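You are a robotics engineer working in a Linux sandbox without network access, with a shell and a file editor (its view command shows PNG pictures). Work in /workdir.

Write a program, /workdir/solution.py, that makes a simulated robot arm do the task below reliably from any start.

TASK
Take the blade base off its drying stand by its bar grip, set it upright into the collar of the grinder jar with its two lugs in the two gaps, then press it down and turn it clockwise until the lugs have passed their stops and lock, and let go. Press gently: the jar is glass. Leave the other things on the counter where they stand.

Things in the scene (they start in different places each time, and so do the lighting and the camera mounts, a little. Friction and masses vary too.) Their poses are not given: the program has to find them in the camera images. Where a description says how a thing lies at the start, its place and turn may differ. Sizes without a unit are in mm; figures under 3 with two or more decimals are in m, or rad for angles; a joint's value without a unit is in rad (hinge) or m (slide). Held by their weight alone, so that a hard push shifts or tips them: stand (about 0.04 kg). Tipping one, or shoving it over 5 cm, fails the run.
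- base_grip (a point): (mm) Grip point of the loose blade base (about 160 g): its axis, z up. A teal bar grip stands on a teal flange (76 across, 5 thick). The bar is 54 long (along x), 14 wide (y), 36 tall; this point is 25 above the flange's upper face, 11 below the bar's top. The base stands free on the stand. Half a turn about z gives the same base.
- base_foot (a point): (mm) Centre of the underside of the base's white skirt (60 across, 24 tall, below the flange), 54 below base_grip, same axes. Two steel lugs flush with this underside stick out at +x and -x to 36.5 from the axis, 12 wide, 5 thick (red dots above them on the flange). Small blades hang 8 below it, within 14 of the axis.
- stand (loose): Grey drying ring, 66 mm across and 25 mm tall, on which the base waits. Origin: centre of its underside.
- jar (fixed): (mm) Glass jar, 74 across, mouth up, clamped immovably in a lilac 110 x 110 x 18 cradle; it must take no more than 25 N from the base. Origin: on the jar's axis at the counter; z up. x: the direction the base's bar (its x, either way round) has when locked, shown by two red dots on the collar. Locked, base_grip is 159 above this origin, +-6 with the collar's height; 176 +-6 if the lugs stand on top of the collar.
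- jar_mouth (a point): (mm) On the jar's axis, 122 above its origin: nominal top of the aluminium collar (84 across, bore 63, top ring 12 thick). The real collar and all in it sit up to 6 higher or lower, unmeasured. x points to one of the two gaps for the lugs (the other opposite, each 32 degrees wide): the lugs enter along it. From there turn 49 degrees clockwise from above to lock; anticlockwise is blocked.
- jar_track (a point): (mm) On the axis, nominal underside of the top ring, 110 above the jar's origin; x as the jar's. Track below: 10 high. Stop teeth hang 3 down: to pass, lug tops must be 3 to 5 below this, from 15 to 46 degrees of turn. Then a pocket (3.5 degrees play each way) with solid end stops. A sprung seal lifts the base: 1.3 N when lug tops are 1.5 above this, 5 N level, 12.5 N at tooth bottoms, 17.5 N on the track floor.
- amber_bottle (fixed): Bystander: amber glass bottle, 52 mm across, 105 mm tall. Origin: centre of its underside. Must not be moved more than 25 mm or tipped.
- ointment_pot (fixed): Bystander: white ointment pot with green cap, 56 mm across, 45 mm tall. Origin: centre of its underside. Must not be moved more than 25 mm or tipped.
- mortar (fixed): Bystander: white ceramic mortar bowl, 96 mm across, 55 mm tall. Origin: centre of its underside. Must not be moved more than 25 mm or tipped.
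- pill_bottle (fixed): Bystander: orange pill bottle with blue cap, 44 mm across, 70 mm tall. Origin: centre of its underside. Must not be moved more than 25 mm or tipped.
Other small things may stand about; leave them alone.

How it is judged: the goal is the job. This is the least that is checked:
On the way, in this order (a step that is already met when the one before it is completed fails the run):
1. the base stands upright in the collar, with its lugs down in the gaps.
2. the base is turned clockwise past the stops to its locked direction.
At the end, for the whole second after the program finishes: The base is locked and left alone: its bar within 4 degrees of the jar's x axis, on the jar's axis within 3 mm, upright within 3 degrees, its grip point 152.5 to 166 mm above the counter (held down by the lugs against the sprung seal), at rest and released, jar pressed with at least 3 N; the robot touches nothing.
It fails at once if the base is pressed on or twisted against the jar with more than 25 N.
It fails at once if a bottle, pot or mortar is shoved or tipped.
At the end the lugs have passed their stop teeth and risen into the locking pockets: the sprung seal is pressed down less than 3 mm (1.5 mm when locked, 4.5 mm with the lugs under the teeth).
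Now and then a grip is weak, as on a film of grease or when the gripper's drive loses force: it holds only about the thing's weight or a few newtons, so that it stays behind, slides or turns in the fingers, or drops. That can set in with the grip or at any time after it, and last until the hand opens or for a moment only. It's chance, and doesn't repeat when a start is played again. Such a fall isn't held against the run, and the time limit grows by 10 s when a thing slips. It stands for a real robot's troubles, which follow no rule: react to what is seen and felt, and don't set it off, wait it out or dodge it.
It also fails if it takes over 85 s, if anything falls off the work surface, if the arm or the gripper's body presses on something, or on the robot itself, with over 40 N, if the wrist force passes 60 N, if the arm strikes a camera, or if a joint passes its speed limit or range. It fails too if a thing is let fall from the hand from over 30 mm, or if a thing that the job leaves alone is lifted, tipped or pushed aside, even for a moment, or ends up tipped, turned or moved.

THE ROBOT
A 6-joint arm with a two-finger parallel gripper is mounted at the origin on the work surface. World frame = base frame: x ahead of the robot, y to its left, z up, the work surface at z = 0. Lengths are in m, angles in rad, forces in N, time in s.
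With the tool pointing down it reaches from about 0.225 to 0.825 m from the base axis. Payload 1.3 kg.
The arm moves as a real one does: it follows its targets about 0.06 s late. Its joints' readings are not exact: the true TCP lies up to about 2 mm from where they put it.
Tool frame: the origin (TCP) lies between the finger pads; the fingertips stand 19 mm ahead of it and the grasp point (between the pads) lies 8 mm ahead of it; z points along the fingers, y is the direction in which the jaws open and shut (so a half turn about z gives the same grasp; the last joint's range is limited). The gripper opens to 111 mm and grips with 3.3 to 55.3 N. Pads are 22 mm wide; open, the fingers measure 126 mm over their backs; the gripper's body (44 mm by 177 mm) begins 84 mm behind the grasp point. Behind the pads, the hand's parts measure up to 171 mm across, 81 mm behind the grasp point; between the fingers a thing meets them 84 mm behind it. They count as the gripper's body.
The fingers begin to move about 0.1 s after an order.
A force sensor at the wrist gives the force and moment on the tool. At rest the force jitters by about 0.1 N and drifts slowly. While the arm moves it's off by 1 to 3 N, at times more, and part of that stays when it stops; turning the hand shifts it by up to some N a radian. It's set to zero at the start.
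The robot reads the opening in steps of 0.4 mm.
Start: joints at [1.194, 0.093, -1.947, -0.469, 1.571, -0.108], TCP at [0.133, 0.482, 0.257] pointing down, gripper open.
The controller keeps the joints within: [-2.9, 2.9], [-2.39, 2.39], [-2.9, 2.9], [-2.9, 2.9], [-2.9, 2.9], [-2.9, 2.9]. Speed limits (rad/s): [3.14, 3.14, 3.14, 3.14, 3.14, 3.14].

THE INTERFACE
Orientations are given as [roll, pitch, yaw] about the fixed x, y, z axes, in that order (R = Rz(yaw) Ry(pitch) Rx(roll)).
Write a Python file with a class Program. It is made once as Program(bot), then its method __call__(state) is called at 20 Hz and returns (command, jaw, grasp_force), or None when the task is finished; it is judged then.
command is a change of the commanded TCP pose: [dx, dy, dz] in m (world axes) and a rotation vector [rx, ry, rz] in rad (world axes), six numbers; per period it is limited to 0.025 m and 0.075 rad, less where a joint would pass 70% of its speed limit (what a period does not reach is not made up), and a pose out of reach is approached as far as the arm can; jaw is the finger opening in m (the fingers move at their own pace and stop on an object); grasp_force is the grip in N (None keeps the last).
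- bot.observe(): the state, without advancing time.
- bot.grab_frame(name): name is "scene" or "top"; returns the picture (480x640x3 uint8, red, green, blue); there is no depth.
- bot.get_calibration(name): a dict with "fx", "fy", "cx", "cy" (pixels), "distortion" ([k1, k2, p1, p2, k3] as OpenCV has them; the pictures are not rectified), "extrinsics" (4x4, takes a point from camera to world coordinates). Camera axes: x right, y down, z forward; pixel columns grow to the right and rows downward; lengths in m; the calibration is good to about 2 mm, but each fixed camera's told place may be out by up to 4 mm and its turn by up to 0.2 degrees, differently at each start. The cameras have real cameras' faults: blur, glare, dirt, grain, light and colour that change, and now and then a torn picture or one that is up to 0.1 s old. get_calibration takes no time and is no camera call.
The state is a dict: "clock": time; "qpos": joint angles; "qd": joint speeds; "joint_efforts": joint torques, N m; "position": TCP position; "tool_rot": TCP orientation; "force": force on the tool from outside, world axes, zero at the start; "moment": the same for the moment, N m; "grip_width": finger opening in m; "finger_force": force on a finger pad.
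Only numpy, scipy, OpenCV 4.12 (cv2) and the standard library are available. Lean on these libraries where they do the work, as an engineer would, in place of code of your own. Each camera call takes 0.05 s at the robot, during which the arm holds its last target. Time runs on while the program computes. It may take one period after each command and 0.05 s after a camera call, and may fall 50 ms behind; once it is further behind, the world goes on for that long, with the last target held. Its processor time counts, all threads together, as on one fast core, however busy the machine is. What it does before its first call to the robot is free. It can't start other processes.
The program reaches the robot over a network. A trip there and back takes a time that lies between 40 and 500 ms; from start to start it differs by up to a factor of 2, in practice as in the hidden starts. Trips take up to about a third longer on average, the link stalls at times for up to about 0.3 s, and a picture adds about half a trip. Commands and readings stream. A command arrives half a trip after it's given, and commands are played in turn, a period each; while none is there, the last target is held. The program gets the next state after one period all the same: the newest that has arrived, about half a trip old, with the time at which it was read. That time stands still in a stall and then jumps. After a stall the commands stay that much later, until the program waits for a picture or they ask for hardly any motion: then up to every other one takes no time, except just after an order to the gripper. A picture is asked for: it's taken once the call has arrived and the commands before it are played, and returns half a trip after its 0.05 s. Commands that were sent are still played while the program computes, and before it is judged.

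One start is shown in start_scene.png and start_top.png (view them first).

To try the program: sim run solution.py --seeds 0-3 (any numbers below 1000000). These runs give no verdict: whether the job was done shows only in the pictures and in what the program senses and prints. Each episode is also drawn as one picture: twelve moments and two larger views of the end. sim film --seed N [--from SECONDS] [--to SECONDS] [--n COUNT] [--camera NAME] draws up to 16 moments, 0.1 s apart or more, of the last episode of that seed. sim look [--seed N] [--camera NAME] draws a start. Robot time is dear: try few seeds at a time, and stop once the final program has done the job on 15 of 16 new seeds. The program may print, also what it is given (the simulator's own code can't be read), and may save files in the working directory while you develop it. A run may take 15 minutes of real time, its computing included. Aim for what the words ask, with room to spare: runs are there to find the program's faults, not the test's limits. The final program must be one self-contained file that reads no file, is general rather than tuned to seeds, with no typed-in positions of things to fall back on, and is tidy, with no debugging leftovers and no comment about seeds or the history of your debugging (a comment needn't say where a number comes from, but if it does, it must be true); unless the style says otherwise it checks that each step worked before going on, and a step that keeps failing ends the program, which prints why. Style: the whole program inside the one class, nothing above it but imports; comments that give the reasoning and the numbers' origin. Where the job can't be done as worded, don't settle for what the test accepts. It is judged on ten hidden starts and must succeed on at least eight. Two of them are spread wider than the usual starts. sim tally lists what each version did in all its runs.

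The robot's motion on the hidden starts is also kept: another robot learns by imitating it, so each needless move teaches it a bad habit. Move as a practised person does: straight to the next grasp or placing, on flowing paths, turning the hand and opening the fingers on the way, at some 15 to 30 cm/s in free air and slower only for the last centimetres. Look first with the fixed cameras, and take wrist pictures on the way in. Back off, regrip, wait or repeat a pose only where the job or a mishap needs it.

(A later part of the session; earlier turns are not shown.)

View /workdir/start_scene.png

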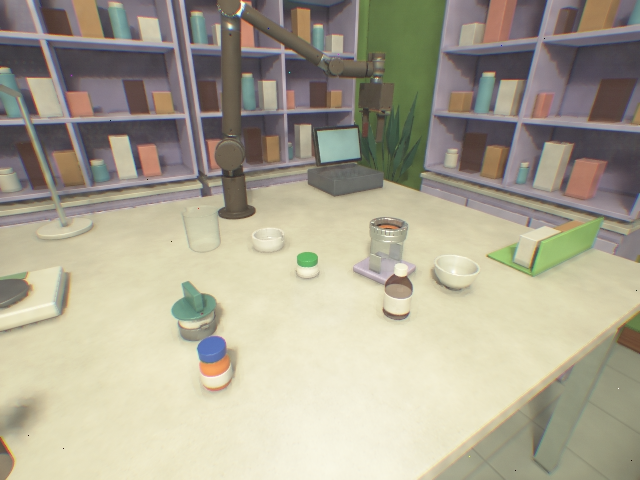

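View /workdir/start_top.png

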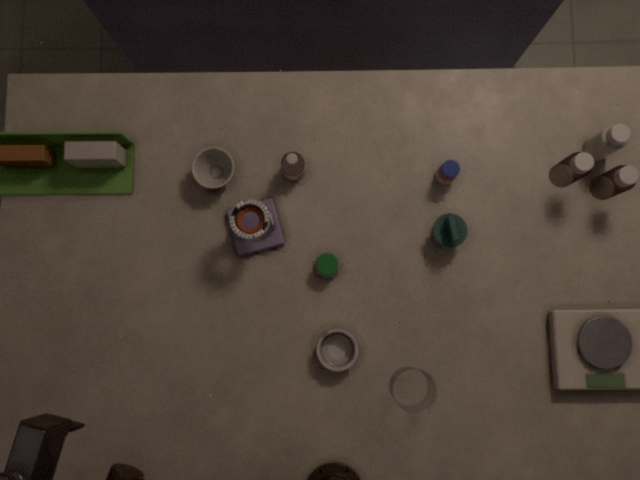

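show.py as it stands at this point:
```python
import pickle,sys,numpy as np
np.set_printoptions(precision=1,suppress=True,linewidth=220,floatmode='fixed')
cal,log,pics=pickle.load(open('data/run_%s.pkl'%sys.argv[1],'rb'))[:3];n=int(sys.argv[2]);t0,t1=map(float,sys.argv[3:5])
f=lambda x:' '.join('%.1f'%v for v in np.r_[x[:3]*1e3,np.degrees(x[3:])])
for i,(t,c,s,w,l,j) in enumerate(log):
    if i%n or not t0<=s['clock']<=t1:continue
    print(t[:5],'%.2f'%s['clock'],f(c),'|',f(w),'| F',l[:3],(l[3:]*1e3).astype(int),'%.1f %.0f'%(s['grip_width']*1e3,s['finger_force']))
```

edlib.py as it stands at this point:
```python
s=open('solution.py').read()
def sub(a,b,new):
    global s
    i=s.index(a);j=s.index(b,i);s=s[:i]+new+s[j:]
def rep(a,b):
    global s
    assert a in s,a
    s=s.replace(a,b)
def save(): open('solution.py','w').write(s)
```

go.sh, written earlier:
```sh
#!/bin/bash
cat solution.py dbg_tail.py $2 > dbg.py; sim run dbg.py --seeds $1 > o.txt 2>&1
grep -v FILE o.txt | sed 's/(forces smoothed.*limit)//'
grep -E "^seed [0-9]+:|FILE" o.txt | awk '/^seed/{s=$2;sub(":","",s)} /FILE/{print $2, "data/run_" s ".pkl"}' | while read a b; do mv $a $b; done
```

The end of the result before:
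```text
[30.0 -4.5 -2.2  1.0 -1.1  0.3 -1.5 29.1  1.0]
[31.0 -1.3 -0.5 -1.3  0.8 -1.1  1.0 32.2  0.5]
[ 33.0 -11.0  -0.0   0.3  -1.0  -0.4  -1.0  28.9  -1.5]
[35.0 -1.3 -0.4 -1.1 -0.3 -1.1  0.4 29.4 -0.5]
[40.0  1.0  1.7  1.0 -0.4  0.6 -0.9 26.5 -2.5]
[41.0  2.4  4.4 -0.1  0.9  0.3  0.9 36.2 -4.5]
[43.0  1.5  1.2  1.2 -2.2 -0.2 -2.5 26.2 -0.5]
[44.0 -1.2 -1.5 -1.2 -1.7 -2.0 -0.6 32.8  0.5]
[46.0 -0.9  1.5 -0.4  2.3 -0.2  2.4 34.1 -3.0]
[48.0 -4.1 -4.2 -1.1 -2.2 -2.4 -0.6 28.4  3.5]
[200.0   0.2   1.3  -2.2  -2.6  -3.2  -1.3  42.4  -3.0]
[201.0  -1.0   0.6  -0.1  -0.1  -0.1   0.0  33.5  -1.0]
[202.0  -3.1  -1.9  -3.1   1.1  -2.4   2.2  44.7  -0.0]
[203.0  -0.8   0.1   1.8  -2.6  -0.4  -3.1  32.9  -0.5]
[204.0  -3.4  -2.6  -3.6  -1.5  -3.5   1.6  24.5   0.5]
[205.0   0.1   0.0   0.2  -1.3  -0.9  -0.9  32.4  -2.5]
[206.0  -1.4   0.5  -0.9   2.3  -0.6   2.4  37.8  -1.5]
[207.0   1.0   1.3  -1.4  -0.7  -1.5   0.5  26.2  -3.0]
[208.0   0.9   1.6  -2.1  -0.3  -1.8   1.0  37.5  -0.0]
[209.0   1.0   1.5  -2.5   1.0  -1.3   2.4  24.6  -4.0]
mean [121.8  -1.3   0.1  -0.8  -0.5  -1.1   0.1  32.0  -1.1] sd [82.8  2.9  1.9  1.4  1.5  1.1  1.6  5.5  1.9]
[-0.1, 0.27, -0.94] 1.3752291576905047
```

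```bash
cd /workdir && python3 - <<'E'
import re
s=open('solution.py').read()
for n in set(re.findall(r'def (\w+)',s))|set(re.findall(r'\b([A-Z_]{3,})\b',s)):
    if len(re.findall(r'\b'+n+r'\b',s))<2: print('once',n)
print(max(map(len,s.splitlines())),len(s.splitlines()))
E
sed -n '/def seat/,/def weak/p;/def line_up/,/def sight/p' solution.py; ./go.sh 210-215 | grep -v "printed\|run$\|drawn"
```

```text
once BORDER_REPLICATE
once __call__
once INTER_LINEAR
once __init__
once TCP
115 811
    def seat(self):
        """Lowers the base into the collar and stands it upright. Returns whether it went in."""
        self.line_up()
        self.tare = self.tare + self.load()
        shift = np.zeros(2)
        for _ in range(4):
            mouth = np.r_[self.jar[:3], -self.TIP * self.low[1], self.TIP * self.low[0], self.entry]
            mouth -= self.LEAD * self.low
            depth, unloaded = yield from self.lower(mouth)
            if depth > 0.006:
                upright = np.r_[self.target[:2], mouth[2] - self.SEAT + 0.0015, 0, 0, self.entry]
                for step in self.increments([(upright + self.LEAD * self.low, 0.008)], 0.2):
                    yield self.target + step + self.comply(1.0)
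                return True
            # Joint friction makes sliding on the collar jerky, so lift off and shift.
            touch, lowest = yield from self.lift_off(mouth, unloaded)
            if depth < -0.009:  # too high for a mere miss: the base has slid since the picture
                break
            if mouth[2] - lowest[2] > depth + 0.002:  # it found the way in just as the lift began
                self.jar[:2] += np.clip((lowest - mouth)[:2], -0.0035, 0.0035)
                continue
            # Too far forward, the low edge lands, 30 mm ahead of the axis. Too far back, the lugs
            # land, and too far to one side, that side does. So move away from the touch.
            away = 0.012 * self.low[:2] - touch
            away = away / np.linalg.norm(away) if away @ self.low[:2] > 0 else -self.low[:2]
            shift = away * (np.linalg.norm(shift) / 2 if shift @ away < 0 else 0.0032)  # less after overshooting
            self.jar[:2] += shift
        return False

    def lower(self, mouth):
        """Goes down until the foot is 6 mm into the collar or lands. Returns the depth reached and
        what the force sensor read just before."""
        # A touch is felt about 0.4 s late and the arm yields 1.5 to 3 N/mm (both measured), so
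        # 12 mm/s keeps a landing on the collar under 15 N.
        legs = [(mouth + 0.018 * self.Z, 0.07), (mouth + 0.007 * self.Z, 0.04), (mouth - 0.016 * self.Z, 0.012)]
        steps, loads = self.increments([leg for leg in legs if leg[0][2] < self.target[2]], 0.3), []
        for step in [*steps, *np.zeros((20, 6))]:
            loads.append(self.load())
            force, depth = loads[-1][:3], mouth[2] - self.where()[2]
            # Rubbing the bore's wall is mostly a sideways force, and that is yielded to.
            if depth > 0.006 or force[2] > 2.5 + 0.7 * np.linalg.norm(force[:2]):
                break
            yield self.target + step + self.comply(1.5) * (depth > -0.008)
        return depth, np.median(loads[-12:], axis=0)

    def lift_off(self, mouth, unloaded):
        """Lifts the landed base clear. Returns where it touched, as seen from its axis, and the
        lowest pose it reached."""
        lowest, loads = self.where(), []
        clear = np.r_[self.target[:2], max(mouth[2], lowest[2]) + 0.012, mouth[3:]]
        for goal in itertools.chain(self.move([(clear, 0.05)], 0.2), self.wait(1.0)):
            loads.append(self.load() - unloaded)
            lowest = min(lowest, self.where(), key=lambda pose: pose[2])
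            if len(loads) > 12 and loads[-1][2] < 1.5:
                break
            yield goal
        loads = np.array(loads)
        fx, fy, fz, mx, my, _ = loads[loads[:, 2] >= np.median(loads[:, 2])].mean(0)
        # Moments are about the sensor, 0.22 up the tipped axis from the foot (fitted to landings).
        from_sensor = np.array([-my - 0.22 * fx, mx - 0.22 * fy]) / max(fz, 1.0)
        return from_sensor + 0.22 * self.TIP * self.low[:2], lowest

    def lock(self):
        """Presses, turns and checks. Returns False if the base turns out to stand on the collar."""
        # The end stops (52.5 degrees) were felt when the hand had been sent 55, so 2.5 are lost on
        # the way to the lugs. Adding them leaves the lugs in the middle of the pockets.
        stop = self.entry - self.TURN - np.radians(2.5)
        self.grip = self.TURN_GRIP
        if self.weak():  # set it down before letting go
            yield from self.press(5.0)
            yield from self.ease()
        for _ in range(4):
            if self.weak():
                yield from self.regrip()
            yield from self.press(self.PRESS)
            if self.where()[2] > self.jar[2] - 0.012:  # pressed home, the foot is 21 mm down
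                yield from self.ease()
                return False
            turned = yield from self.turn(stop)
            rise = yield from self.ease()
            # The seal lifts the base 4 mm in the pockets, but only 1 mm under the teeth.
            if turned and not self.slipped:
                if rise > 0.0028:
                    return True
                stop = max(stop - np.radians(1.5), self.entry - self.TURN - np.radians(5))
        yield from self.withdraw()
        raise self.Failed("the lugs do not pass their stops")

    def weak(self):
    def line_up(self):
        """Measures how the base lies in the hand and corrects the jar's place by it."""
        self.set_grasp(self.GRASP)
        for _ in range(3):
            scene = self.picture("scene")
            nominal = self.where()
            base, quality = self.sight(scene, nominal)
            if quality > 0.35:
                break
        else:
            return  # the first estimate stands, and the base goes in by feel
        # The near finger shows against the bar and tells how far off centre the grip is. In dim
        # light the bar's end can pass for it, so small offsets are favoured.
        along = np.r_[self.matrix(base)[:3, 0], 0, 0, 0]
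        near = 0.011 * np.sign(self.matrix(base)[:3, 1] @ self.low[:3])
        finger = [(scene, -self.HUE, [self.box(0.0095, 0.004, 0.031, 0.1) + [0, near, 0]],
                   [self.box(0.03, 0.016, 0.064, 0.12)])]
        off_centre = max(np.arange(-0.012, 0.0121, 0.0005),
                         key=lambda d: self.strength(base - d * along, finger) * (1 - (d / 0.022) ** 2))
        held = self.pose(np.linalg.inv(self.matrix(nominal)) @ self.matrix(base), 0.0)
        # Firm grips read up to 5 mm low, so only more than 6 mm counts as a slide.
        sag = -held[2] - 0.002 if held[2] < -0.006 else 0.0
        self.slipped = self.slipped or sag > 0 or abs(held[4]) > np.radians(3)
        self.set_grasp(self.GRASP - off_centre * self.X + sag * self.Z - held[4] * self.TILT_Y)

        # The cameras' common error, by least squares. Each source has its spread: across the view,
        # where the held base appears against where the joints put it; the error's expected size;
        # along the bar, how far off centre it was picked up; and along the view, how high it
        # appears, since what is nearer shows lower.
        across = self.across(nominal)
        sources = [(across[:2], (self.where() - base) @ across, 0.0006), ((1, 0), 0, 0.0025), ((0, 1), 0, 0.0025)]
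        if self.picked and not self.slipped:
            bar, hand_offset = self.picked
            ray = self.eye("scene") - (nominal[:3] + [0, 0, 0.029])
            sources += [(bar, off_centre + hand_offset @ bar, 0.0015),
                        (ray[:2] * ray[2] / (ray[:2] @ ray[:2]), held[2] + 0.0007, 0.0012)]  # reads 0.7 mm low
        self.picked = None
        error = np.linalg.lstsq([np.divide(row, spread) for row, _, spread in sources],
                                [value / spread for _, value, spread in sources], rcond=None)[0]
        for place in (self.jar, self.eye("top"), self.eye("scene")):
            place[:2] += error

    def sight(self, scene, pose):
seed 210: ran (17.44 s, 0.21 s of it while the program computed)
  peaks : {'wrist_N': 13.21, 'joint_speed': 0.33}
      jar [493.9 65.8 127.3 0.0 0.0 13.3] base [389.2 -190.5 25.0 0.0 0.0 20.2] q [0.94, 0.8] [0.89, 1.0] n 2 bias [-2.2  0.9]
      sight [-1.4 -1.8 -1.1 0.0 0.0 0.0] 0.72 grasp [-1.5 0.0 50.0 0.0 0.0 0.0] err [0.8 3.7] 
    The base is locked.
      pick@0.0 | carry@4.9 | lower@7.2 z1 xy1 m0.02 d-5.6 | seat@9.7 z5 xy3 m0.04 d-15.1 | press@10.5 z14 xy4 m0.04 d-20.5 | turn@12.1 z17 xy1 m0.11 d-21.3 | ease@13.9 z16 xy5 m0.12 d-18.1 | release@14.9 z8 xy1 m0.02 d-20.4 | go@15.3
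seed 211: ran (17.19 s, 0.19 s of it while the program computed)
  peaks : {'wrist_N': 14.04, 'joint_speed': 0.42}
      jar [566.8 2.4 122.3 0.0 0.0 14.4] base [579.9 230.3 25.0 0.0 0.0 27.2] q [0.81, 0.81] [0.78, 0.89] n 2 bias [-1.   3.2]
      sight [-0.1 0.4 -2.4 0.0 0.0 0.0] 0.58 grasp [-2.5 0.0 50.0 0.0 0.0 0.0] err [0.6 2.3] 
    The base is locked.
      pick@0.0 | carry@4.3 | lower@6.5 z1 xy2 m0.03 d-5.5 | seat@9.2 z7 xy2 m0.03 d-14.5 | press@10.0 z14 xy6 m0.06 d-19.5 | turn@12.1 z17 xy2 m0.13 d-20.7 | ease@13.9 z17 xy3 m0.10 d-17.8 | release@14.5 z8 xy2 m0.05 d-18.6 | go@15.0
seed 212: ran (18.42 s, 0.19 s of it while the program computed)
  peaks : {'wrist_N': 13.83, 'joint_speed': 0.31}
      jar [542.2 62.0 123.8 0.0 0.0 20.0] base [426.7 -203.3 25.0 0.0 0.0 37.7] q [0.92, 0.87] [0.88, 0.99] n 2 bias [0.2 0.2]
      sight [-0.5 -0.4 -1.1 0.0 0.0 0.0] 0.71 grasp [0.5 0.0 50.0 0.0 0.0 0.0] err [-0.5  0.5] 
    The base is locked.
      pick@0.0 | carry@5.0 | lower@7.5 z1 xy1 m0.04 d-5.8 | seat@10.0 z5 xy2 m0.02 d-15.3 | press@10.9 z14 xy5 m0.03 d-21.0 | turn@12.5 z16 xy1 m0.12 d-21.6 | ease@14.3 z16 xy4 m0.13 d-18.5 | release@15.6 z8 xy1 m0.04 d-20.8 | go@16.0
seed 213: ran (24.04 s, 0.19 s of it while the program computed)
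  peaks : {'wrist_N': 13.06, 'joint_speed': 0.3}
      jar [558.0 183.1 119.0 0.0 0.0 4.5] base [460.9 -7.0 25.0 0.0 0.0 49.3] q [0.91, 0.87] [0.92, 1.0] n 2 bias [-1.7 -2.6]
      sight [-0.6 -0.1 -2.5 0.0 0.0 0.0] 0.51 grasp [-1.0 0.0 50.0 0.0 0.0 0.0] err [-0.4  2. ] 
    The base is locked.
      pick@0.0 | carry@4.6 | lower@6.7 z3 xy2 m0.04 d0.7 | seat@8.7 z8 xy5 m0.08 d1.1 | lower@9.3 z1 xy1 m0.04 d-5.4 | seat@11.0 z5 xy2 m0.03 d-13.8 | press@11.8 z14 xy3 m0.03 d-23.3 W14-15 f4 | turn@13.8 z14 xy1 m0.05 d-23.3 W15-15 f7 | ease@14.4 z15 xy3 m0.05 d-19.5 | release@16.0 z3 xy2 m0.10 d-14.5 | regrip@16.4 z2 xy1 m0.03 d-13.2 | press@17.5 z13 xy2 m0.04 d-17.1 | turn@18.6 z15 xy2 m0.11 d-17.6 | ease@20.0 z15 xy2 m0.10 d-14.4 | release@21.5 z6 xy3 m0.04 d-11.3 | go@21.9
seed 214: ran (17.36 s, 0.18 s of it while the program computed)
  peaks : {'wrist_N': 16.05, 'joint_speed': 0.47}
      jar [428.5 -20.0 126.8 0.0 0.0 24.9] base [556.1 235.4 25.0 0.0 0.0 19.3] q [0.93, 0.87] [0.67, 0.95] n 2 bias [-1.9 -0.1]
      sight [-0.1 -0.1 -0.7 0.0 0.0 0.0] 0.77 grasp [-2.0 0.0 50.0 0.0 0.0 0.0] err [1.2 1.7] 
    The base is locked.
      pick@0.0 | carry@4.0 | lower@6.4 z1 xy1 m0.03 d-5.5 | seat@8.9 z4 xy2 m0.02 d-14.1 | press@9.7 z14 xy4 m0.02 d-22.3 | turn@12.2 z18 xy1 m0.08 d-23.5 | ease@14.0 z19 xy4 m0.08 d-20.3 | release@14.8 z8 xy2 m0.02 d-20.4 | go@15.2
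seed 215: ran (18.93 s, 0.18 s of it while the program computed)
  peaks : {'wrist_N': 13.77, 'joint_speed': 0.3}
      jar [632.3 56.7 119.0 0.0 0.0 22.5] base [460.2 -85.1 25.0 0.0 0.0 11.8] q [0.9, 0.83] [0.98, 0.97] n 2 bias [-2.3  0.4]
      sight [-0.0 0.2 -1.1 0.0 0.0 0.0] 0.60 grasp [1.0 0.0 50.0 0.0 0.0 0.0] err [-1.3 -0.3] 
    The base is locked.
      pick@0.0 | carry@4.4 | lower@6.6 z3 xy1 m0.02 d-1.3 | seat@8.7 z5 xy8 m0.09 d-0.4 | lower@9.3 z1 xy1 m0.02 d-5.3 | seat@10.9 z5 xy2 m0.03 d-16.1 | press@11.7 z13 xy7 m0.04 d-23.9 W14-14 f19 | turn@13.8 z16 xy3 m0.12 d-25.0 W14-14 f19 | ease@15.6 z16 xy3 m0.10 d-21.8 | release@16.4 z8 xy4 m0.06 d-22.0 | go@16.8
```

```bash
cd /workdir && cat > t_end.py <<'E'

_call = Program.__call__
def _end(s, st):
    r = _call(s, st)
    if r is None:
        s.tag = 'end'; out = []
        for _ in range(2):
            sc = s.picture('scene'); p0 = s.jar - 0.017 * s.Z
            e = [(sc, s.TEAL, [s.flange, s.bar], []), (sc, s.HUE, [s.flange, s.bar], [])]
            p0 = max((p0 + np.radians(a) * s.YAW for a in range(-88, 90, 4)), key=lambda p: s.strength(p, e))
            p, q = _P.fit(s, p0, e, [s.across(p0), s.Z, s.YAW], (3, 2, 1.5, 1.5))
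            out.append('dz %.1f yaw %.1f q %.2f' % ((p - s.jar)[2] * 1e3, np.degrees((p - s.jar)[5]), q))
        print('  END', out)
    return r
Program.__call__ = _end
E
ls -t pics | head -8; ./go.sh 216-220 t_end.py | grep -v "printed\|run$\|drawn\| jar "
```

```bash
cd /workdir && python3 show.py 213 3 11.7 22; python3 - <<'E'
import cv2,glob,numpy as np
ims=[]
for s in (210,211,212,213,214,215):
    im=cv2.imread(sorted(glob.glob('pics/film_*_%d.png'%s))[-1]); ims.append(im[675+120:675+340,600+200:600+480])
cv2.imwrite('v.png',cv2.resize(np.vstack([np.hstack(ims[:3]),np.hstack(ims[3:])]),None,fx=1.8,fy=1.8,interpolation=cv2.INTER_CUBIC))
E
```

View /workdir/v.png

```text
film_94_215.png
film_94_214.png
film_94_213.png
film_94_212.png
film_94_211.png
film_94_210.png
film_88_209.png
film_88_208.png
seed 216: ran (18.37 s, 0.18 s of it while the program computed)
  peaks : {'wrist_N': 13.14, 'joint_speed': 0.25}
      sight [-0.9 -0.9 -0.2 0.0 0.0 0.0] 0.60 grasp [0.5 0.0 50.0 0.0 0.0 0.0] err [0.2 0.7] 
    The base is locked.
      pick@0.0 | carry@4.7 W14-14 f29 | lower@7.1 z1 xy1 m0.03 d-5.6 | seat@9.5 z2 xy1 m0.02 d-14.5 | press@10.3 z14 xy1 m0.03 d-25.0 | turn@12.3 z16 xy2 m0.09 d-25.4 | ease@14.1 z15 xy2 m0.09 d-22.3 | release@15.4 z7 xy2 m0.04 d-21.0 | go@15.7
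      END ['dz -18.3 yaw -4.0 q 0.60', 'dz -18.1 yaw -3.1 q 0.61']
seed 217: ran (21.42 s, 0.2 s of it while the program computed)
  peaks : {'wrist_N': 12.82, 'joint_speed': 0.24}
      sight [-1.6 -1.5 -1.7 0.0 0.0 0.0] 0.64 grasp [3.5 0.0 50.0 0.0 0.0 0.0] err [-1.4 -0.8] 
    The base is locked.
      pick@0.0 | carry@4.7 | lower@6.8 z2 xy1 m0.02 d-1.2 | seat@8.9 z9 xy6 m0.11 d-0.5 | lower@9.5 z3 xy2 m0.04 d4.0 | seat@10.6 z10 xy3 m0.04 d3.8 | lower@11.2 z2 xy2 m0.06 d-5.7 | seat@13.1 z6 xy4 m0.07 d-15.9 | press@13.9 z14 xy6 m0.03 d-20.5 | turn@15.6 z15 xy2 m0.09 d-20.5 | ease@17.4 z15 xy2 m0.10 d-17.5 | release@18.5 z5 xy2 m0.01 d-15.4 | go@18.9
      END ['dz -17.7 yaw -5.0 q 0.60', 'dz -17.8 yaw -5.4 q 0.60']
seed 218: ran (17.81 s, 0.17 s of it while the program computed)
  peaks : {'wrist_N': 14.64, 'joint_speed': 0.31}
      sight [0.5 2.0 1.5 0.0 0.0 0.0] 0.63 grasp [-2.0 0.0 50.0 0.0 0.0 0.0] err [ 2.1 -0.5] 
    The base is locked.
      pick@0.0 | carry@4.0 W14-14 f30 | lower@7.2 z1 xy2 m0.02 d-5.7 | seat@9.6 z4 xy2 m0.03 d-15.7 | press@10.4 z14 xy6 m0.03 d-20.8 | turn@12.2 z17 xy2 m0.09 d-21.9 | ease@14.0 z17 xy4 m0.08 d-19.7 | release@14.7 z7 xy6 m0.03 d-21.4 | go@15.1
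      END ['dz -17.0 yaw -1.1 q 0.61', 'dz -16.9 yaw -1.0 q 0.61']
seed 219: ran (18.52 s, 0.16 s of it while the program computed)
  peaks : {'wrist_N': 13.8, 'joint_speed': 0.27}
      sight [-1.8 -1.2 -2.9 0.0 0.0 0.0] 0.61 grasp [-1.5 0.0 50.0 0.0 0.0 0.0] err [0.9 3.8] 
    The base is locked.
      pick@0.0 | carry@5.2 | lower@8.1 z4 xy2 m0.07 d-6.0 | seat@10.5 z6 xy4 m0.11 d-16.0 | press@11.4 z14 xy6 m0.05 d-20.8 | turn@13.0 z16 xy3 m0.10 d-21.9 | ease@14.8 z16 xy3 m0.10 d-18.8 | release@15.5 z8 xy2 m0.02 d-21.5 | go@15.9
      END ['dz -18.2 yaw -0.2 q 0.60', 'dz -18.2 yaw -0.8 q 0.59']
seed 220: ran (18.32 s, 0.17 s of it while the program computed)
  peaks : {'wrist_N': 13.9, 'joint_speed': 0.29}
      sight [1.2 1.2 0.1 0.0 0.0 0.0] 0.65 grasp [-0.5 0.0 50.0 0.0 0.0 0.0] err [-0.2 -1.4] 
    The base is locked.
      pick@0.0 | carry@4.9 | lower@7.7 z1 xy2 m0.03 d-5.5 | seat@10.0 z4 xy3 m0.02 d-16.4 | press@10.9 z14 xy4 m0.03 d-21.5 | turn@12.6 z17 xy1 m0.10 d-22.6 | ease@14.4 z17 xy3 m0.10 d-19.4 | release@15.5 z9 xy1 m0.02 d-22.2 | go@15.8
      END ['dz -17.1 yaw -3.2 q 0.59', 'dz -17.2 yaw -2.9 q 0.62']
```

```text
press 11.82 559.4 182.3 104.2 -0.0 0.0 53.5 | 559.1 181.9 105.0 1.0 1.4 53.4 | F [ 1.0 -0.7  1.7] [-26 -48   5] 13.9 40
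press 11.97 559.5 182.3 101.9 -0.0 0.0 53.5 | 559.0 182.0 104.7 0.1 0.2 53.4 | F [ 1.5 -0.7  1.2] [ -69 -138    0] 13.9 40
press 12.12 558.3 182.0 99.6 -0.1 0.2 53.5 | 559.1 182.0 104.5 -0.0 -0.0 53.4 | F [ 0.5 -1.1  1.7] [-87  91  31] 13.9 20
press 12.28 557.1 181.7 97.2 -0.1 0.5 53.5 | 559.3 182.4 104.4 0.1 -0.2 53.5 | F [ 0.7 -0.6  1.3] [22 44 12] 13.9 5
press 12.43 555.9 181.5 94.9 -0.2 0.7 53.5 | 559.0 182.0 103.8 0.0 -0.2 53.5 | F [ 0.9 -0.7  1.8] [-25 -57  12] 13.9 4
press 12.57 554.9 181.1 92.6 -0.2 1.0 53.5 | 558.1 180.9 100.5 -0.2 0.1 53.4 | F [ 1.8 -1.4  2.8] [-165 -113   32] 13.9 5
press 12.73 554.1 180.7 90.7 -0.3 1.2 53.5 | 558.3 181.1 98.8 -0.2 0.2 53.4 | F [ 1.4 -1.4  6.9] [-154 -107   19] 13.9 5
press 12.88 553.5 180.5 89.4 -0.3 1.3 53.5 | 558.5 181.4 97.7 -0.1 0.2 53.4 | F [ 1.0 -1.1  9.5] [-142  -41   26] 13.9 5
press 13.03 553.1 180.3 88.4 -0.3 1.4 53.5 | 558.5 181.8 97.1 -0.1 0.2 53.4 | F [ 0.8 -1.0 10.9] [-93 -40  18] 14.3 5
press 13.17 552.7 180.2 87.6 -0.3 1.5 53.5 | 558.5 181.9 96.7 -0.1 0.3 53.4 | F [ 0.5 -1.2 11.6] [-78  15   7] 14.7 6
press 13.32 552.3 180.1 87.0 -0.3 1.5 53.5 | 558.5 181.9 96.3 -0.1 0.3 53.4 | F [ 0.3 -1.1 12.7] [-83  68  21] 14.7 6
press 13.47 552.1 180.0 86.4 -0.3 1.6 53.5 | 558.5 181.9 96.0 -0.1 0.3 53.4 | F [ 0.4 -1.1 13.2] [-89  71   5] 14.7 6
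press 13.63 551.8 179.9 85.9 -0.4 1.7 53.5 | 558.5 181.9 95.8 -0.1 0.3 53.4 | F [ 0.2 -1.0 13.7] [-100   83    5] 14.7 7
turn 13.78 551.6 179.9 85.5 -0.4 1.7 53.4 | 558.5 181.9 95.6 -0.1 0.3 53.4 | F [ 0.1 -0.9 14.1] [-103   75   20] 14.7 7
turn 13.92 551.4 179.8 85.4 -0.4 1.7 51.8 | 558.5 182.0 95.5 -0.0 0.3 53.4 | F [ 0.1 -1.1 14.2] [-86 106   2] 14.7 7
turn 13.97 551.3 179.8 85.4 -0.4 1.6 47.2 | 558.6 182.1 95.5 -0.0 0.2 53.4 | F [ 0.1 -1.1 14.3] [-76 130  -3] 14.7 7
turn 14.22 551.2 179.8 85.3 -0.4 1.6 41.8 | 558.9 182.3 95.5 0.0 0.1 53.1 | F [ 0.0 -1.0 14.4] [-50 123  18] 14.7 7
turn 14.38 550.9 179.7 85.1 -0.4 1.7 36.5 | 559.5 182.6 95.7 0.1 -0.0 49.3 | F [ 0.7 -0.5 13.5] [12 28 22] 15.4 7
ease 14.53 554.4 180.4 91.5 -0.2 1.0 36.5 | 559.7 182.6 95.7 0.1 -0.1 44.0 | F [ 0.6 -0.4 14.0] [ 8 73 39] 17.4 7
ease 14.67 557.6 181.1 97.5 -0.1 0.4 36.5 | 559.8 182.6 95.7 0.2 -0.2 39.2 | F [ 1.2 -0.5 14.9] [ 30 109  25] 19.7 7
ease 14.83 559.0 181.4 100.0 -0.0 0.1 36.5 | 559.8 182.7 95.7 0.1 -0.2 37.3 | F [ 0.9 -0.7 14.1] [-27  51  37] 20.5 7
ease 14.98 559.5 181.5 100.9 -0.0 0.0 36.5 | 558.8 182.4 96.7 0.1 0.1 37.3 | F [ 0.7 -0.6 11.5] [ 14 -17  22] 21.6 5
ease 15.13 559.9 181.6 101.7 0.0 -0.1 36.5 | 558.7 182.4 97.6 0.1 0.1 37.3 | F [ 0.9 -0.5  9.0] [ 10 -44  32] 21.6 5
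ease 15.28 560.4 181.7 102.6 0.0 -0.2 36.5 | 558.7 182.4 97.8 0.1 0.1 37.3 | F [ 0.8 -0.5  8.7] [  0 -19  18] 21.6 4
ease 15.43 560.9 181.8 103.4 0.0 -0.2 36.5 | 558.8 182.4 98.1 0.1 0.1 37.3 | F [ 1.0 -0.7  8.1] [-20 -18  31] 21.6 4
ease 15.57 561.3 181.9 104.3 0.1 -0.3 36.5 | 558.8 182.4 98.3 0.1 0.1 37.3 | F [ 0.8 -0.7  7.6] [ -3 -14  20] 21.6 4
ease 15.72 561.8 181.9 105.1 0.1 -0.4 36.5 | 558.8 182.3 98.5 0.1 0.1 37.3 | F [ 1.3 -0.7  7.0] [-18 -66  17] 21.2 4
ease 15.88 562.4 181.9 106.0 0.1 -0.5 36.5 | 559.1 181.9 99.0 -0.0 0.1 37.1 | F [ 2.1 -1.3  5.5] [ -91 -264   45] 20.1 4
relea 16.03 562.7 181.9 106.3 0.1 -0.5 36.5 | 558.3 181.5 99.8 -0.1 0.2 36.8 | F [ 1.6 -1.3  1.9] [-114 -163   65] 14.3 4
relea 16.18 562.7 181.9 106.3 0.1 -0.5 36.5 | 558.6 181.8 101.2 -0.0 0.1 36.7 | F [ 1.2 -1.3  0.7] [-126  -39   95] 14.3 4
relea 16.33 562.7 181.9 106.3 0.1 -0.5 36.5 | 560.2 184.0 104.5 0.4 -0.2 36.3 | F [ 0.8 -0.8  1.1] [58 77  4] 19.7 0
regri 16.47 561.3 181.4 105.7 0.1 -0.5 36.6 | 560.0 184.0 105.8 0.5 -0.3 36.4 | F [ 0.9 -0.6  1.1] [59 86 27] 39.0 0
regri 16.62 559.6 181.8 103.7 0.0 -0.2 37.3 | 560.5 183.2 106.3 0.3 -0.4 36.4 | F [ 0.6 -0.6  0.7] [55 93 12] 44.8 0
regri 16.77 558.6 182.0 102.6 0.0 -0.0 37.6 | 560.6 182.7 106.3 0.2 -0.4 36.6 | F [ 0.7 -0.4  0.8] [49 95 17] 45.2 0
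regri 16.92 558.5 182.0 102.5 0.0 0.0 37.7 | 560.7 182.5 106.3 0.2 -0.4 37.2 | F [ 0.8 -0.4  0.8] [55 98 27] 45.2 0
regri 17.08 558.5 182.0 102.5 0.0 0.0 37.7 | 560.7 182.4 106.3 0.1 -0.4 37.6 | F [ 0.5 -0.2  1.1] [65 96 16] 45.2 0
regri 17.23 558.5 182.0 102.5 0.0 0.0 37.7 | 560.5 182.3 106.2 0.1 -0.4 37.6 | F [ 0.4 -0.1  1.1] [62 97 10] 44.4 0
regri 17.38 558.5 182.0 102.5 0.0 0.0 37.7 | 560.4 182.2 106.1 0.1 -0.4 37.6 | F [0.4 0.2 1.3] [66 90 16] 25.1 0
press 17.52 558.1 181.9 100.9 -0.0 0.1 37.7 | 559.8 182.4 105.6 0.2 -0.3 37.6 | F [ 1.0 -0.1  1.5] [89  3 15] 13.9 20
press 17.68 557.0 181.6 98.6 -0.1 0.3 37.7 | 559.8 182.4 105.6 0.2 -0.3 37.6 | F [1.7 0.3 1.6] [ 127 -141   20] 13.9 20
press 17.83 556.0 181.4 96.5 -0.1 0.5 37.7 | 559.7 182.4 105.0 0.2 -0.3 37.6 | F [ 1.0 -0.1  6.3] [95  4  8] 13.9 20
press 17.98 555.3 181.2 95.1 -0.2 0.7 37.7 | 559.7 182.4 103.7 0.1 -0.2 37.6 | F [ 1.0 -0.2  9.0] [ 90 -14  16] 13.9 20
press 18.13 554.8 181.1 94.1 -0.2 0.8 37.7 | 559.7 182.4 102.9 0.1 -0.2 37.6 | F [ 0.5 -0.0 10.7] [64 50 10] 13.9 20
press 18.28 554.3 181.0 93.2 -0.2 0.9 37.7 | 559.7 182.4 102.5 0.1 -0.2 37.6 | F [ 0.3 -0.1 11.8] [70 98  4] 13.9 20
press 18.43 554.0 180.9 92.6 -0.2 0.9 37.7 | 559.7 182.4 102.2 0.1 -0.2 37.6 | F [ 0.3 -0.3 12.6] [64 98  6] 13.9 20
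press 18.58 553.7 180.9 92.0 -0.2 1.0 37.7 | 559.7 182.4 101.9 0.1 -0.2 37.6 | F [ 0.2 -0.4 13.5] [ 68 114  34] 13.9 20
turn 18.73 553.6 180.8 91.9 -0.3 1.1 36.9 | 559.7 182.4 101.6 0.1 -0.2 37.6 | F [ 0.1 -0.3 14.0] [ 59 125   9] 13.9 20
turn 18.88 553.4 180.8 91.7 -0.3 1.1 33.1 | 559.7 182.4 101.4 0.1 -0.2 37.6 | F [ 0.1 -0.3 14.3] [ 61 158   7] 13.9 20
turn 19.03 553.1 180.7 91.6 -0.3 1.2 27.8 | 559.8 182.4 101.4 0.1 -0.2 36.2 | F [ 0.4 -0.0 13.4] [ 84 117  93] 13.9 20
turn 19.18 552.8 180.6 91.3 -0.3 1.3 22.4 | 559.9 182.5 101.5 0.1 -0.2 31.6 | F [ 0.1  0.1 13.5] [ 83 111  98] 13.9 20
turn 19.32 552.5 180.6 91.1 -0.4 1.3 17.1 | 559.9 182.6 101.5 0.1 -0.3 26.9 | F [ 1.5  0.0 14.3] [77 98 98] 13.9 20
turn 19.47 552.3 180.5 91.0 -0.4 1.4 11.7 | 560.0 182.6 101.4 0.1 -0.3 21.8 | F [ 0.6  0.7 14.2] [ 67 107  92] 13.9 20
turn 19.62 552.2 180.5 91.0 -0.4 1.4 6.4 | 560.0 182.7 101.5 0.1 -0.3 16.2 | F [ 0.6  0.2 14.7] [ 58 111 105] 13.9 20
turn 19.78 552.1 180.5 91.0 -0.4 1.5 2.7 | 560.1 182.7 101.5 0.1 -0.3 10.5 | F [ 0.5  0.0 15.2] [ 65 119  79] 13.9 20
turn 19.93 552.0 180.5 90.9 -0.4 1.6 2.0 | 560.1 182.7 101.4 0.0 -0.3 5.5 | F [ 1.2 -0.1 14.6] [ 42 120  85] 13.9 20
ease 20.08 555.5 181.2 97.3 -0.3 0.9 2.0 | 560.1 182.7 101.4 0.0 -0.3 2.8 | F [ 1.5  0.0 14.7] [57 79 79] 13.9 20
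ease 20.23 558.7 181.9 103.3 -0.1 0.3 2.0 | 560.1 182.7 101.4 0.0 -0.3 2.4 | F [ 1.7 -0.2 14.6] [78  0 83] 13.9 20
ease 20.38 560.0 182.2 105.8 -0.1 0.0 2.0 | 560.0 182.7 101.9 -0.0 -0.1 2.4 | F [ 1.6 -0.2 12.5] [ 91 -97  99] 13.9 20
ease 20.53 560.7 182.3 106.7 -0.1 -0.1 2.0 | 559.9 182.7 103.3 -0.1 0.0 2.4 | F [2.2 0.1 9.4] [ 163 -269   59] 13.9 20
ease 20.68 561.4 182.5 107.5 -0.0 -0.2 2.0 | 559.9 182.7 103.7 -0.1 0.1 2.4 | F [2.2 0.1 8.9] [ 145 -230   51] 13.9 20
ease 20.82 562.0 182.6 108.4 -0.0 -0.2 2.0 | 559.9 182.7 103.8 -0.1 0.1 2.4 | F [1.6 0.2 8.6] [ 115 -134   37] 13.9 20
ease 20.98 562.5 182.7 109.3 0.0 -0.3 2.0 | 560.0 182.7 103.9 -0.1 0.1 2.4 | F [ 1.2 -0.2  8.2] [ 99 -63  44] 13.9 20
ease 21.13 562.9 182.8 110.1 0.0 -0.4 2.0 | 560.0 182.7 104.1 -0.1 0.1 2.4 | F [ 1.0 -0.2  7.5] [ 85 -13  38] 13.9 20
ease 21.27 563.4 182.9 111.0 0.0 -0.5 2.0 | 560.0 182.7 104.3 -0.1 0.1 2.4 | F [ 0.8 -0.2  7.0] [93  7 50] 13.9 20
ease 21.43 563.9 183.0 111.8 0.1 -0.6 2.0 | 560.0 182.7 104.6 -0.1 0.1 2.4 | F [ 0.9 -0.2  6.4] [ 81 -12   9] 13.9 20
relea 21.58 563.9 183.0 111.8 0.1 -0.6 2.0 | 559.9 182.7 105.5 -0.1 0.1 2.2 | F [ 1.6 -0.0  2.6] [ 137 -212   18] 13.9 20
relea 21.73 563.9 183.0 111.8 0.1 -0.6 2.0 | 559.7 182.7 105.6 -0.1 0.2 2.1 | F [ 3.4  0.4 -2.5] [ 237 -624   22] 13.9 20
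go 21.88 563.9 183.0 112.2 0.1 -0.6 2.0 | 561.5 183.0 109.5 -0.0 -0.2 2.0 | F [ 0.7 -0.6  1.4] [61 69  0] 29.7 0
```

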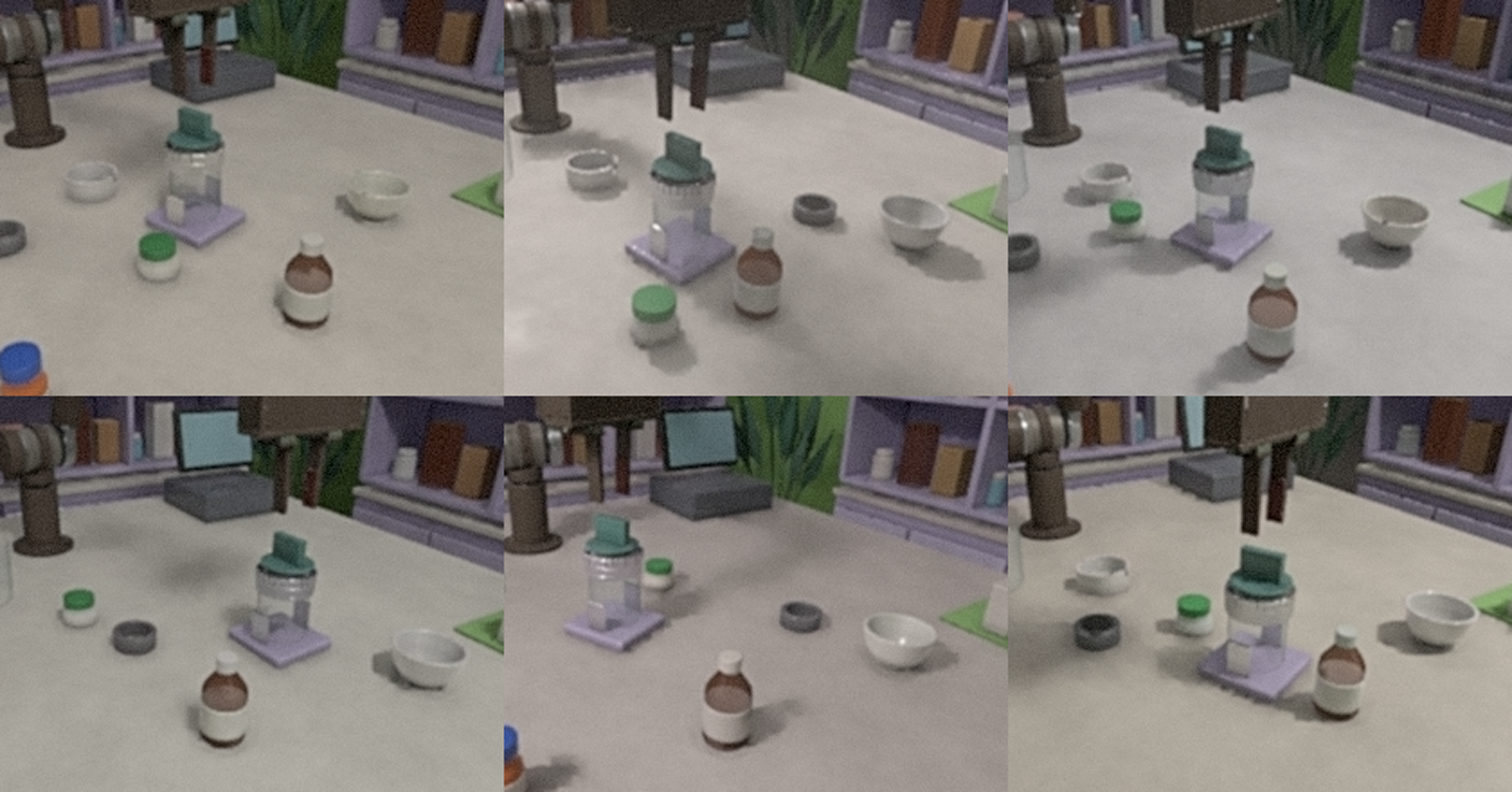

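```bash
cd /workdir && cat > e.py <<'E'
from edlib import *
rep("Adding them leaves the lugs in the middle of the pockets.","Adding them takes the lugs well past the teeth, yet short of the stops.")
save()
E
python3 e.py; sim run solution.py --seeds 221-225 2>&1 | sed 's/(forces smoothed.*limit)//'; sim tally | tail -8; python3 - <<'E'
import cv2,glob,numpy as np,os
ims=[]
for s in (221,222,223,224,225):
    im=cv2.imread(max(glob.glob('pics/film_*_%d.png'%s),key=os.path.getmtime)); ims.append(im[675+110:675+390,600+130:600+490])
ims.append(0*ims[0])
cv2.imwrite('v.png',cv2.resize(np.vstack([np.hstack(ims[:3]),np.hstack(ims[3:])]),None,fx=1.6,fy=1.6,interpolation=cv2.INTER_CUBIC))
E
```

View /workdir/v.png

```text
seed 221: ran (17.15 s, 0.17 s of it while the program computed)
  peaks : {'wrist_N': 13.81, 'joint_speed': 0.25}
  printed:
    The base is locked.
seed 222: ran (16.96 s, 0.17 s of it while the program computed)
  peaks : {'wrist_N': 18.52, 'joint_speed': 0.52}
  printed:
    The base is locked.
seed 223: ran (21.5 s, 0.18 s of it while the program computed)
  peaks : {'wrist_N': 12.85, 'joint_speed': 0.38}
  printed:
    The base is locked.
seed 224: ran (19.39 s, 0.17 s of it while the program computed)
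  peaks : {'wrist_N': 13.04, 'joint_speed': 0.34}
  printed:
    The base is locked.
seed 225: ran (18.33 s, 0.18 s of it while the program computed)
  peaks : {'wrist_N': 13.86, 'joint_speed': 0.42}
  printed:
    The base is locked.
seed 221 drawn, picture: /workdir/pics/film_104_221.png
seed 222 drawn, picture: /workdir/pics/film_104_222.png
seed 223 drawn, picture: /workdir/pics/film_104_223.png
seed 224 drawn, picture: /workdir/pics/film_104_224.png
seed 225 drawn, picture: /workdir/pics/film_104_225.png
5 run
version 36, dbg.py: 1 runs, on seeds 43; peak wrist force 13 N, highest fall 0 mm, largest shift of a thing to be left alone 0 mm
version 37, dbg.py: 1 runs, on seeds 46; peak wrist force 14 N, highest fall 0 mm, largest shift of a thing to be left alone 0 mm
version 38, dbg.py: 1 runs, on seeds 47; peak wrist force 13 N, highest fall 10 mm, largest shift of a thing to be left alone 0 mm
version 39, dbg.py: 4 runs, on seeds 200-203; peak wrist force 16 N, highest fall 0 mm, largest shift of a thing to be left alone 0 mm
version 40, dbg.py: 6 runs, on seeds 204-209; peak wrist force 15 N, highest fall 0 mm, largest shift of a thing to be left alone 0 mm
version 41, dbg.py: 6 runs, on seeds 210-215; peak wrist force 16 N, highest fall 0 mm, largest shift of a thing to be left alone 1 mm
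version 42, dbg.py: 5 runs, on seeds 216-220; peak wrist force 15 N, highest fall 0 mm, largest shift of a thing to be left alone 0 mm
version 43, solution.py as it stands: 5 runs, on seeds 221-225; peak wrist force 18 N, highest fall 0 mm, largest shift of a thing to be left alone 0 mm
```

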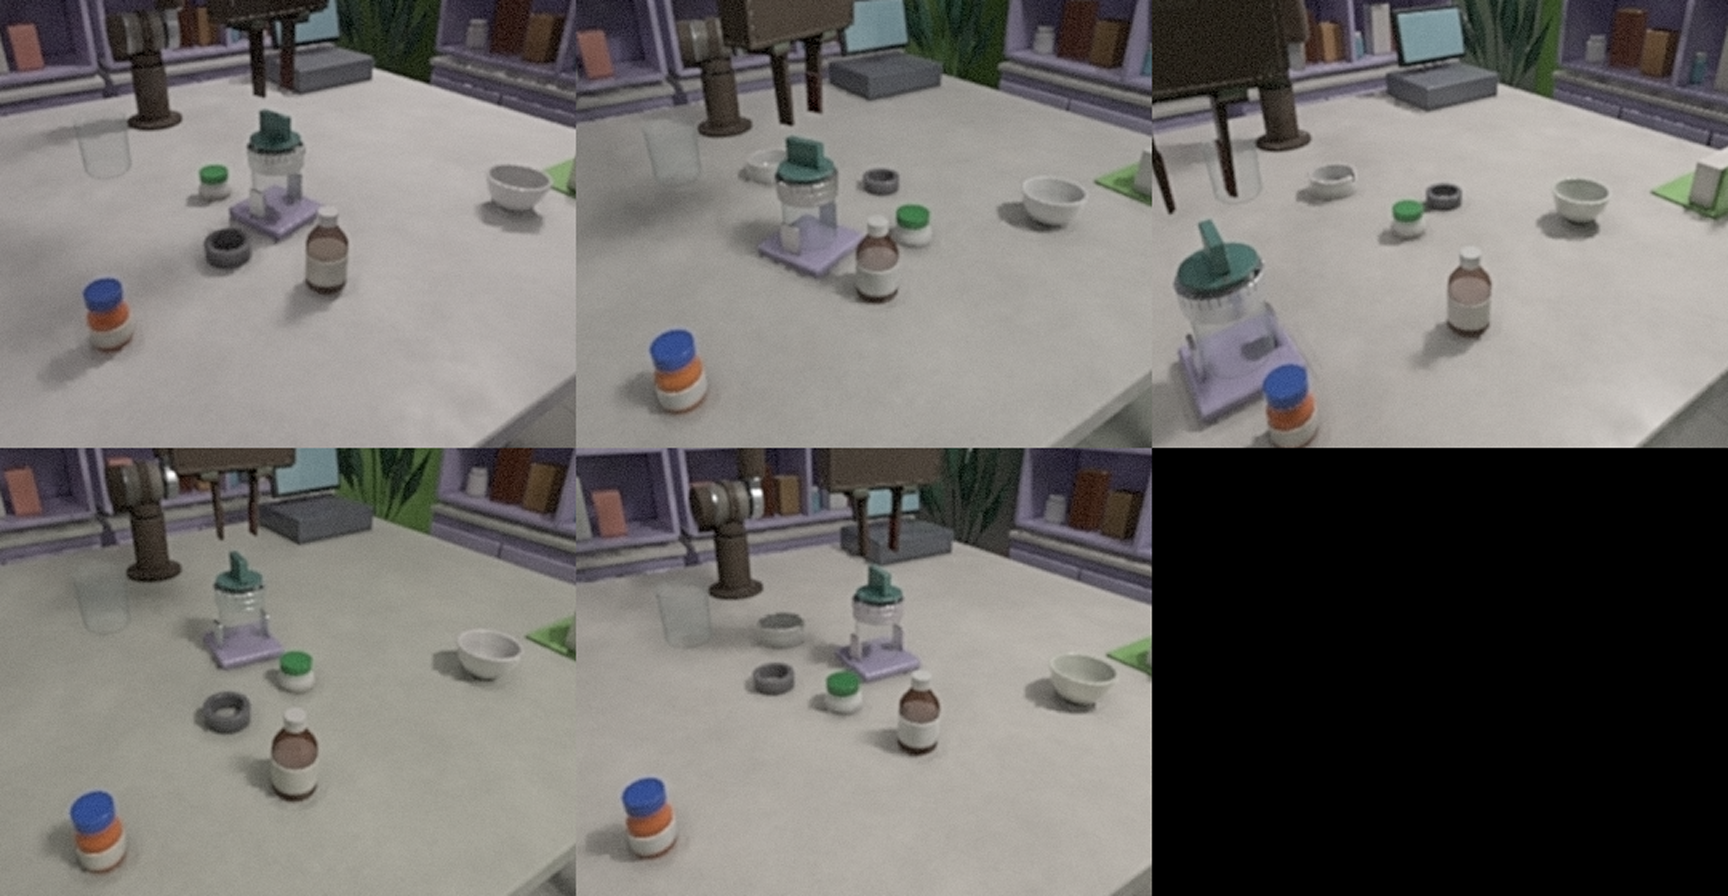

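```bash
cd /workdir && python3 -m py_compile solution.py && head -10 solution.py && grep -n -i "seed\|debug\|open(\|pickle\|print(" solution.py; sim tally | head -14 | cut -c1-190
```

```text
import copy
import itertools

import cv2
import numpy as np
from scipy.ndimage import uniform_filter1d
from scipy.spatial.transform import Rotation


class Program:
88:            print("Stopped:", reason)
104:                print("The base is locked.")
107:                print("Looking again:", reason)
versions 1-31: 71 runs
version 32, dbg.py: 1 runs, on seeds 41; peak wrist force 17 N, highest fall 0 mm, largest shift of a thing to be left alone 0 mm
version 33, dbg.py: 1 runs, on seeds 23; peak wrist force 13 N, highest fall 124 mm, largest shift of a thing to be left alone 0 mm
version 34, dbg.py: 1 runs, on seeds 42; peak wrist force 13 N, highest fall 0 mm, largest shift of a thing to be left alone 0 mm
version 35, dbg.py: 1 runs, on seeds 43; peak wrist force 13 N, highest fall 0 mm, largest shift of a thing to be left alone 0 mm
version 36, dbg.py: 1 runs, on seeds 43; peak wrist force 13 N, highest fall 0 mm, largest shift of a thing to be left alone 0 mm
version 37, dbg.py: 1 runs, on seeds 46; peak wrist force 14 N, highest fall 0 mm, largest shift of a thing to be left alone 0 mm
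version 38, dbg.py: 1 runs, on seeds 47; peak wrist force 13 N, highest fall 10 mm, largest shift of a thing to be left alone 0 mm
version 39, dbg.py: 4 runs, on seeds 200-203; peak wrist force 16 N, highest fall 0 mm, largest shift of a thing to be left alone 0 mm
version 40, dbg.py: 6 runs, on seeds 204-209; peak wrist force 15 N, highest fall 0 mm, largest shift of a thing to be left alone 0 mm
version 41, dbg.py: 6 runs, on seeds 210-215; peak wrist force 16 N, highest fall 0 mm, largest shift of a thing to be left alone 1 mm
version 42, dbg.py: 5 runs, on seeds 216-220; peak wrist force 15 N, highest fall 0 mm, largest shift of a thing to be left alone 0 mm
version 43, solution.py as it stands: 5 runs, on seeds 221-225; peak wrist force 18 N, highest fall 0 mm, largest shift of a thing to be left alone 0 mm
```

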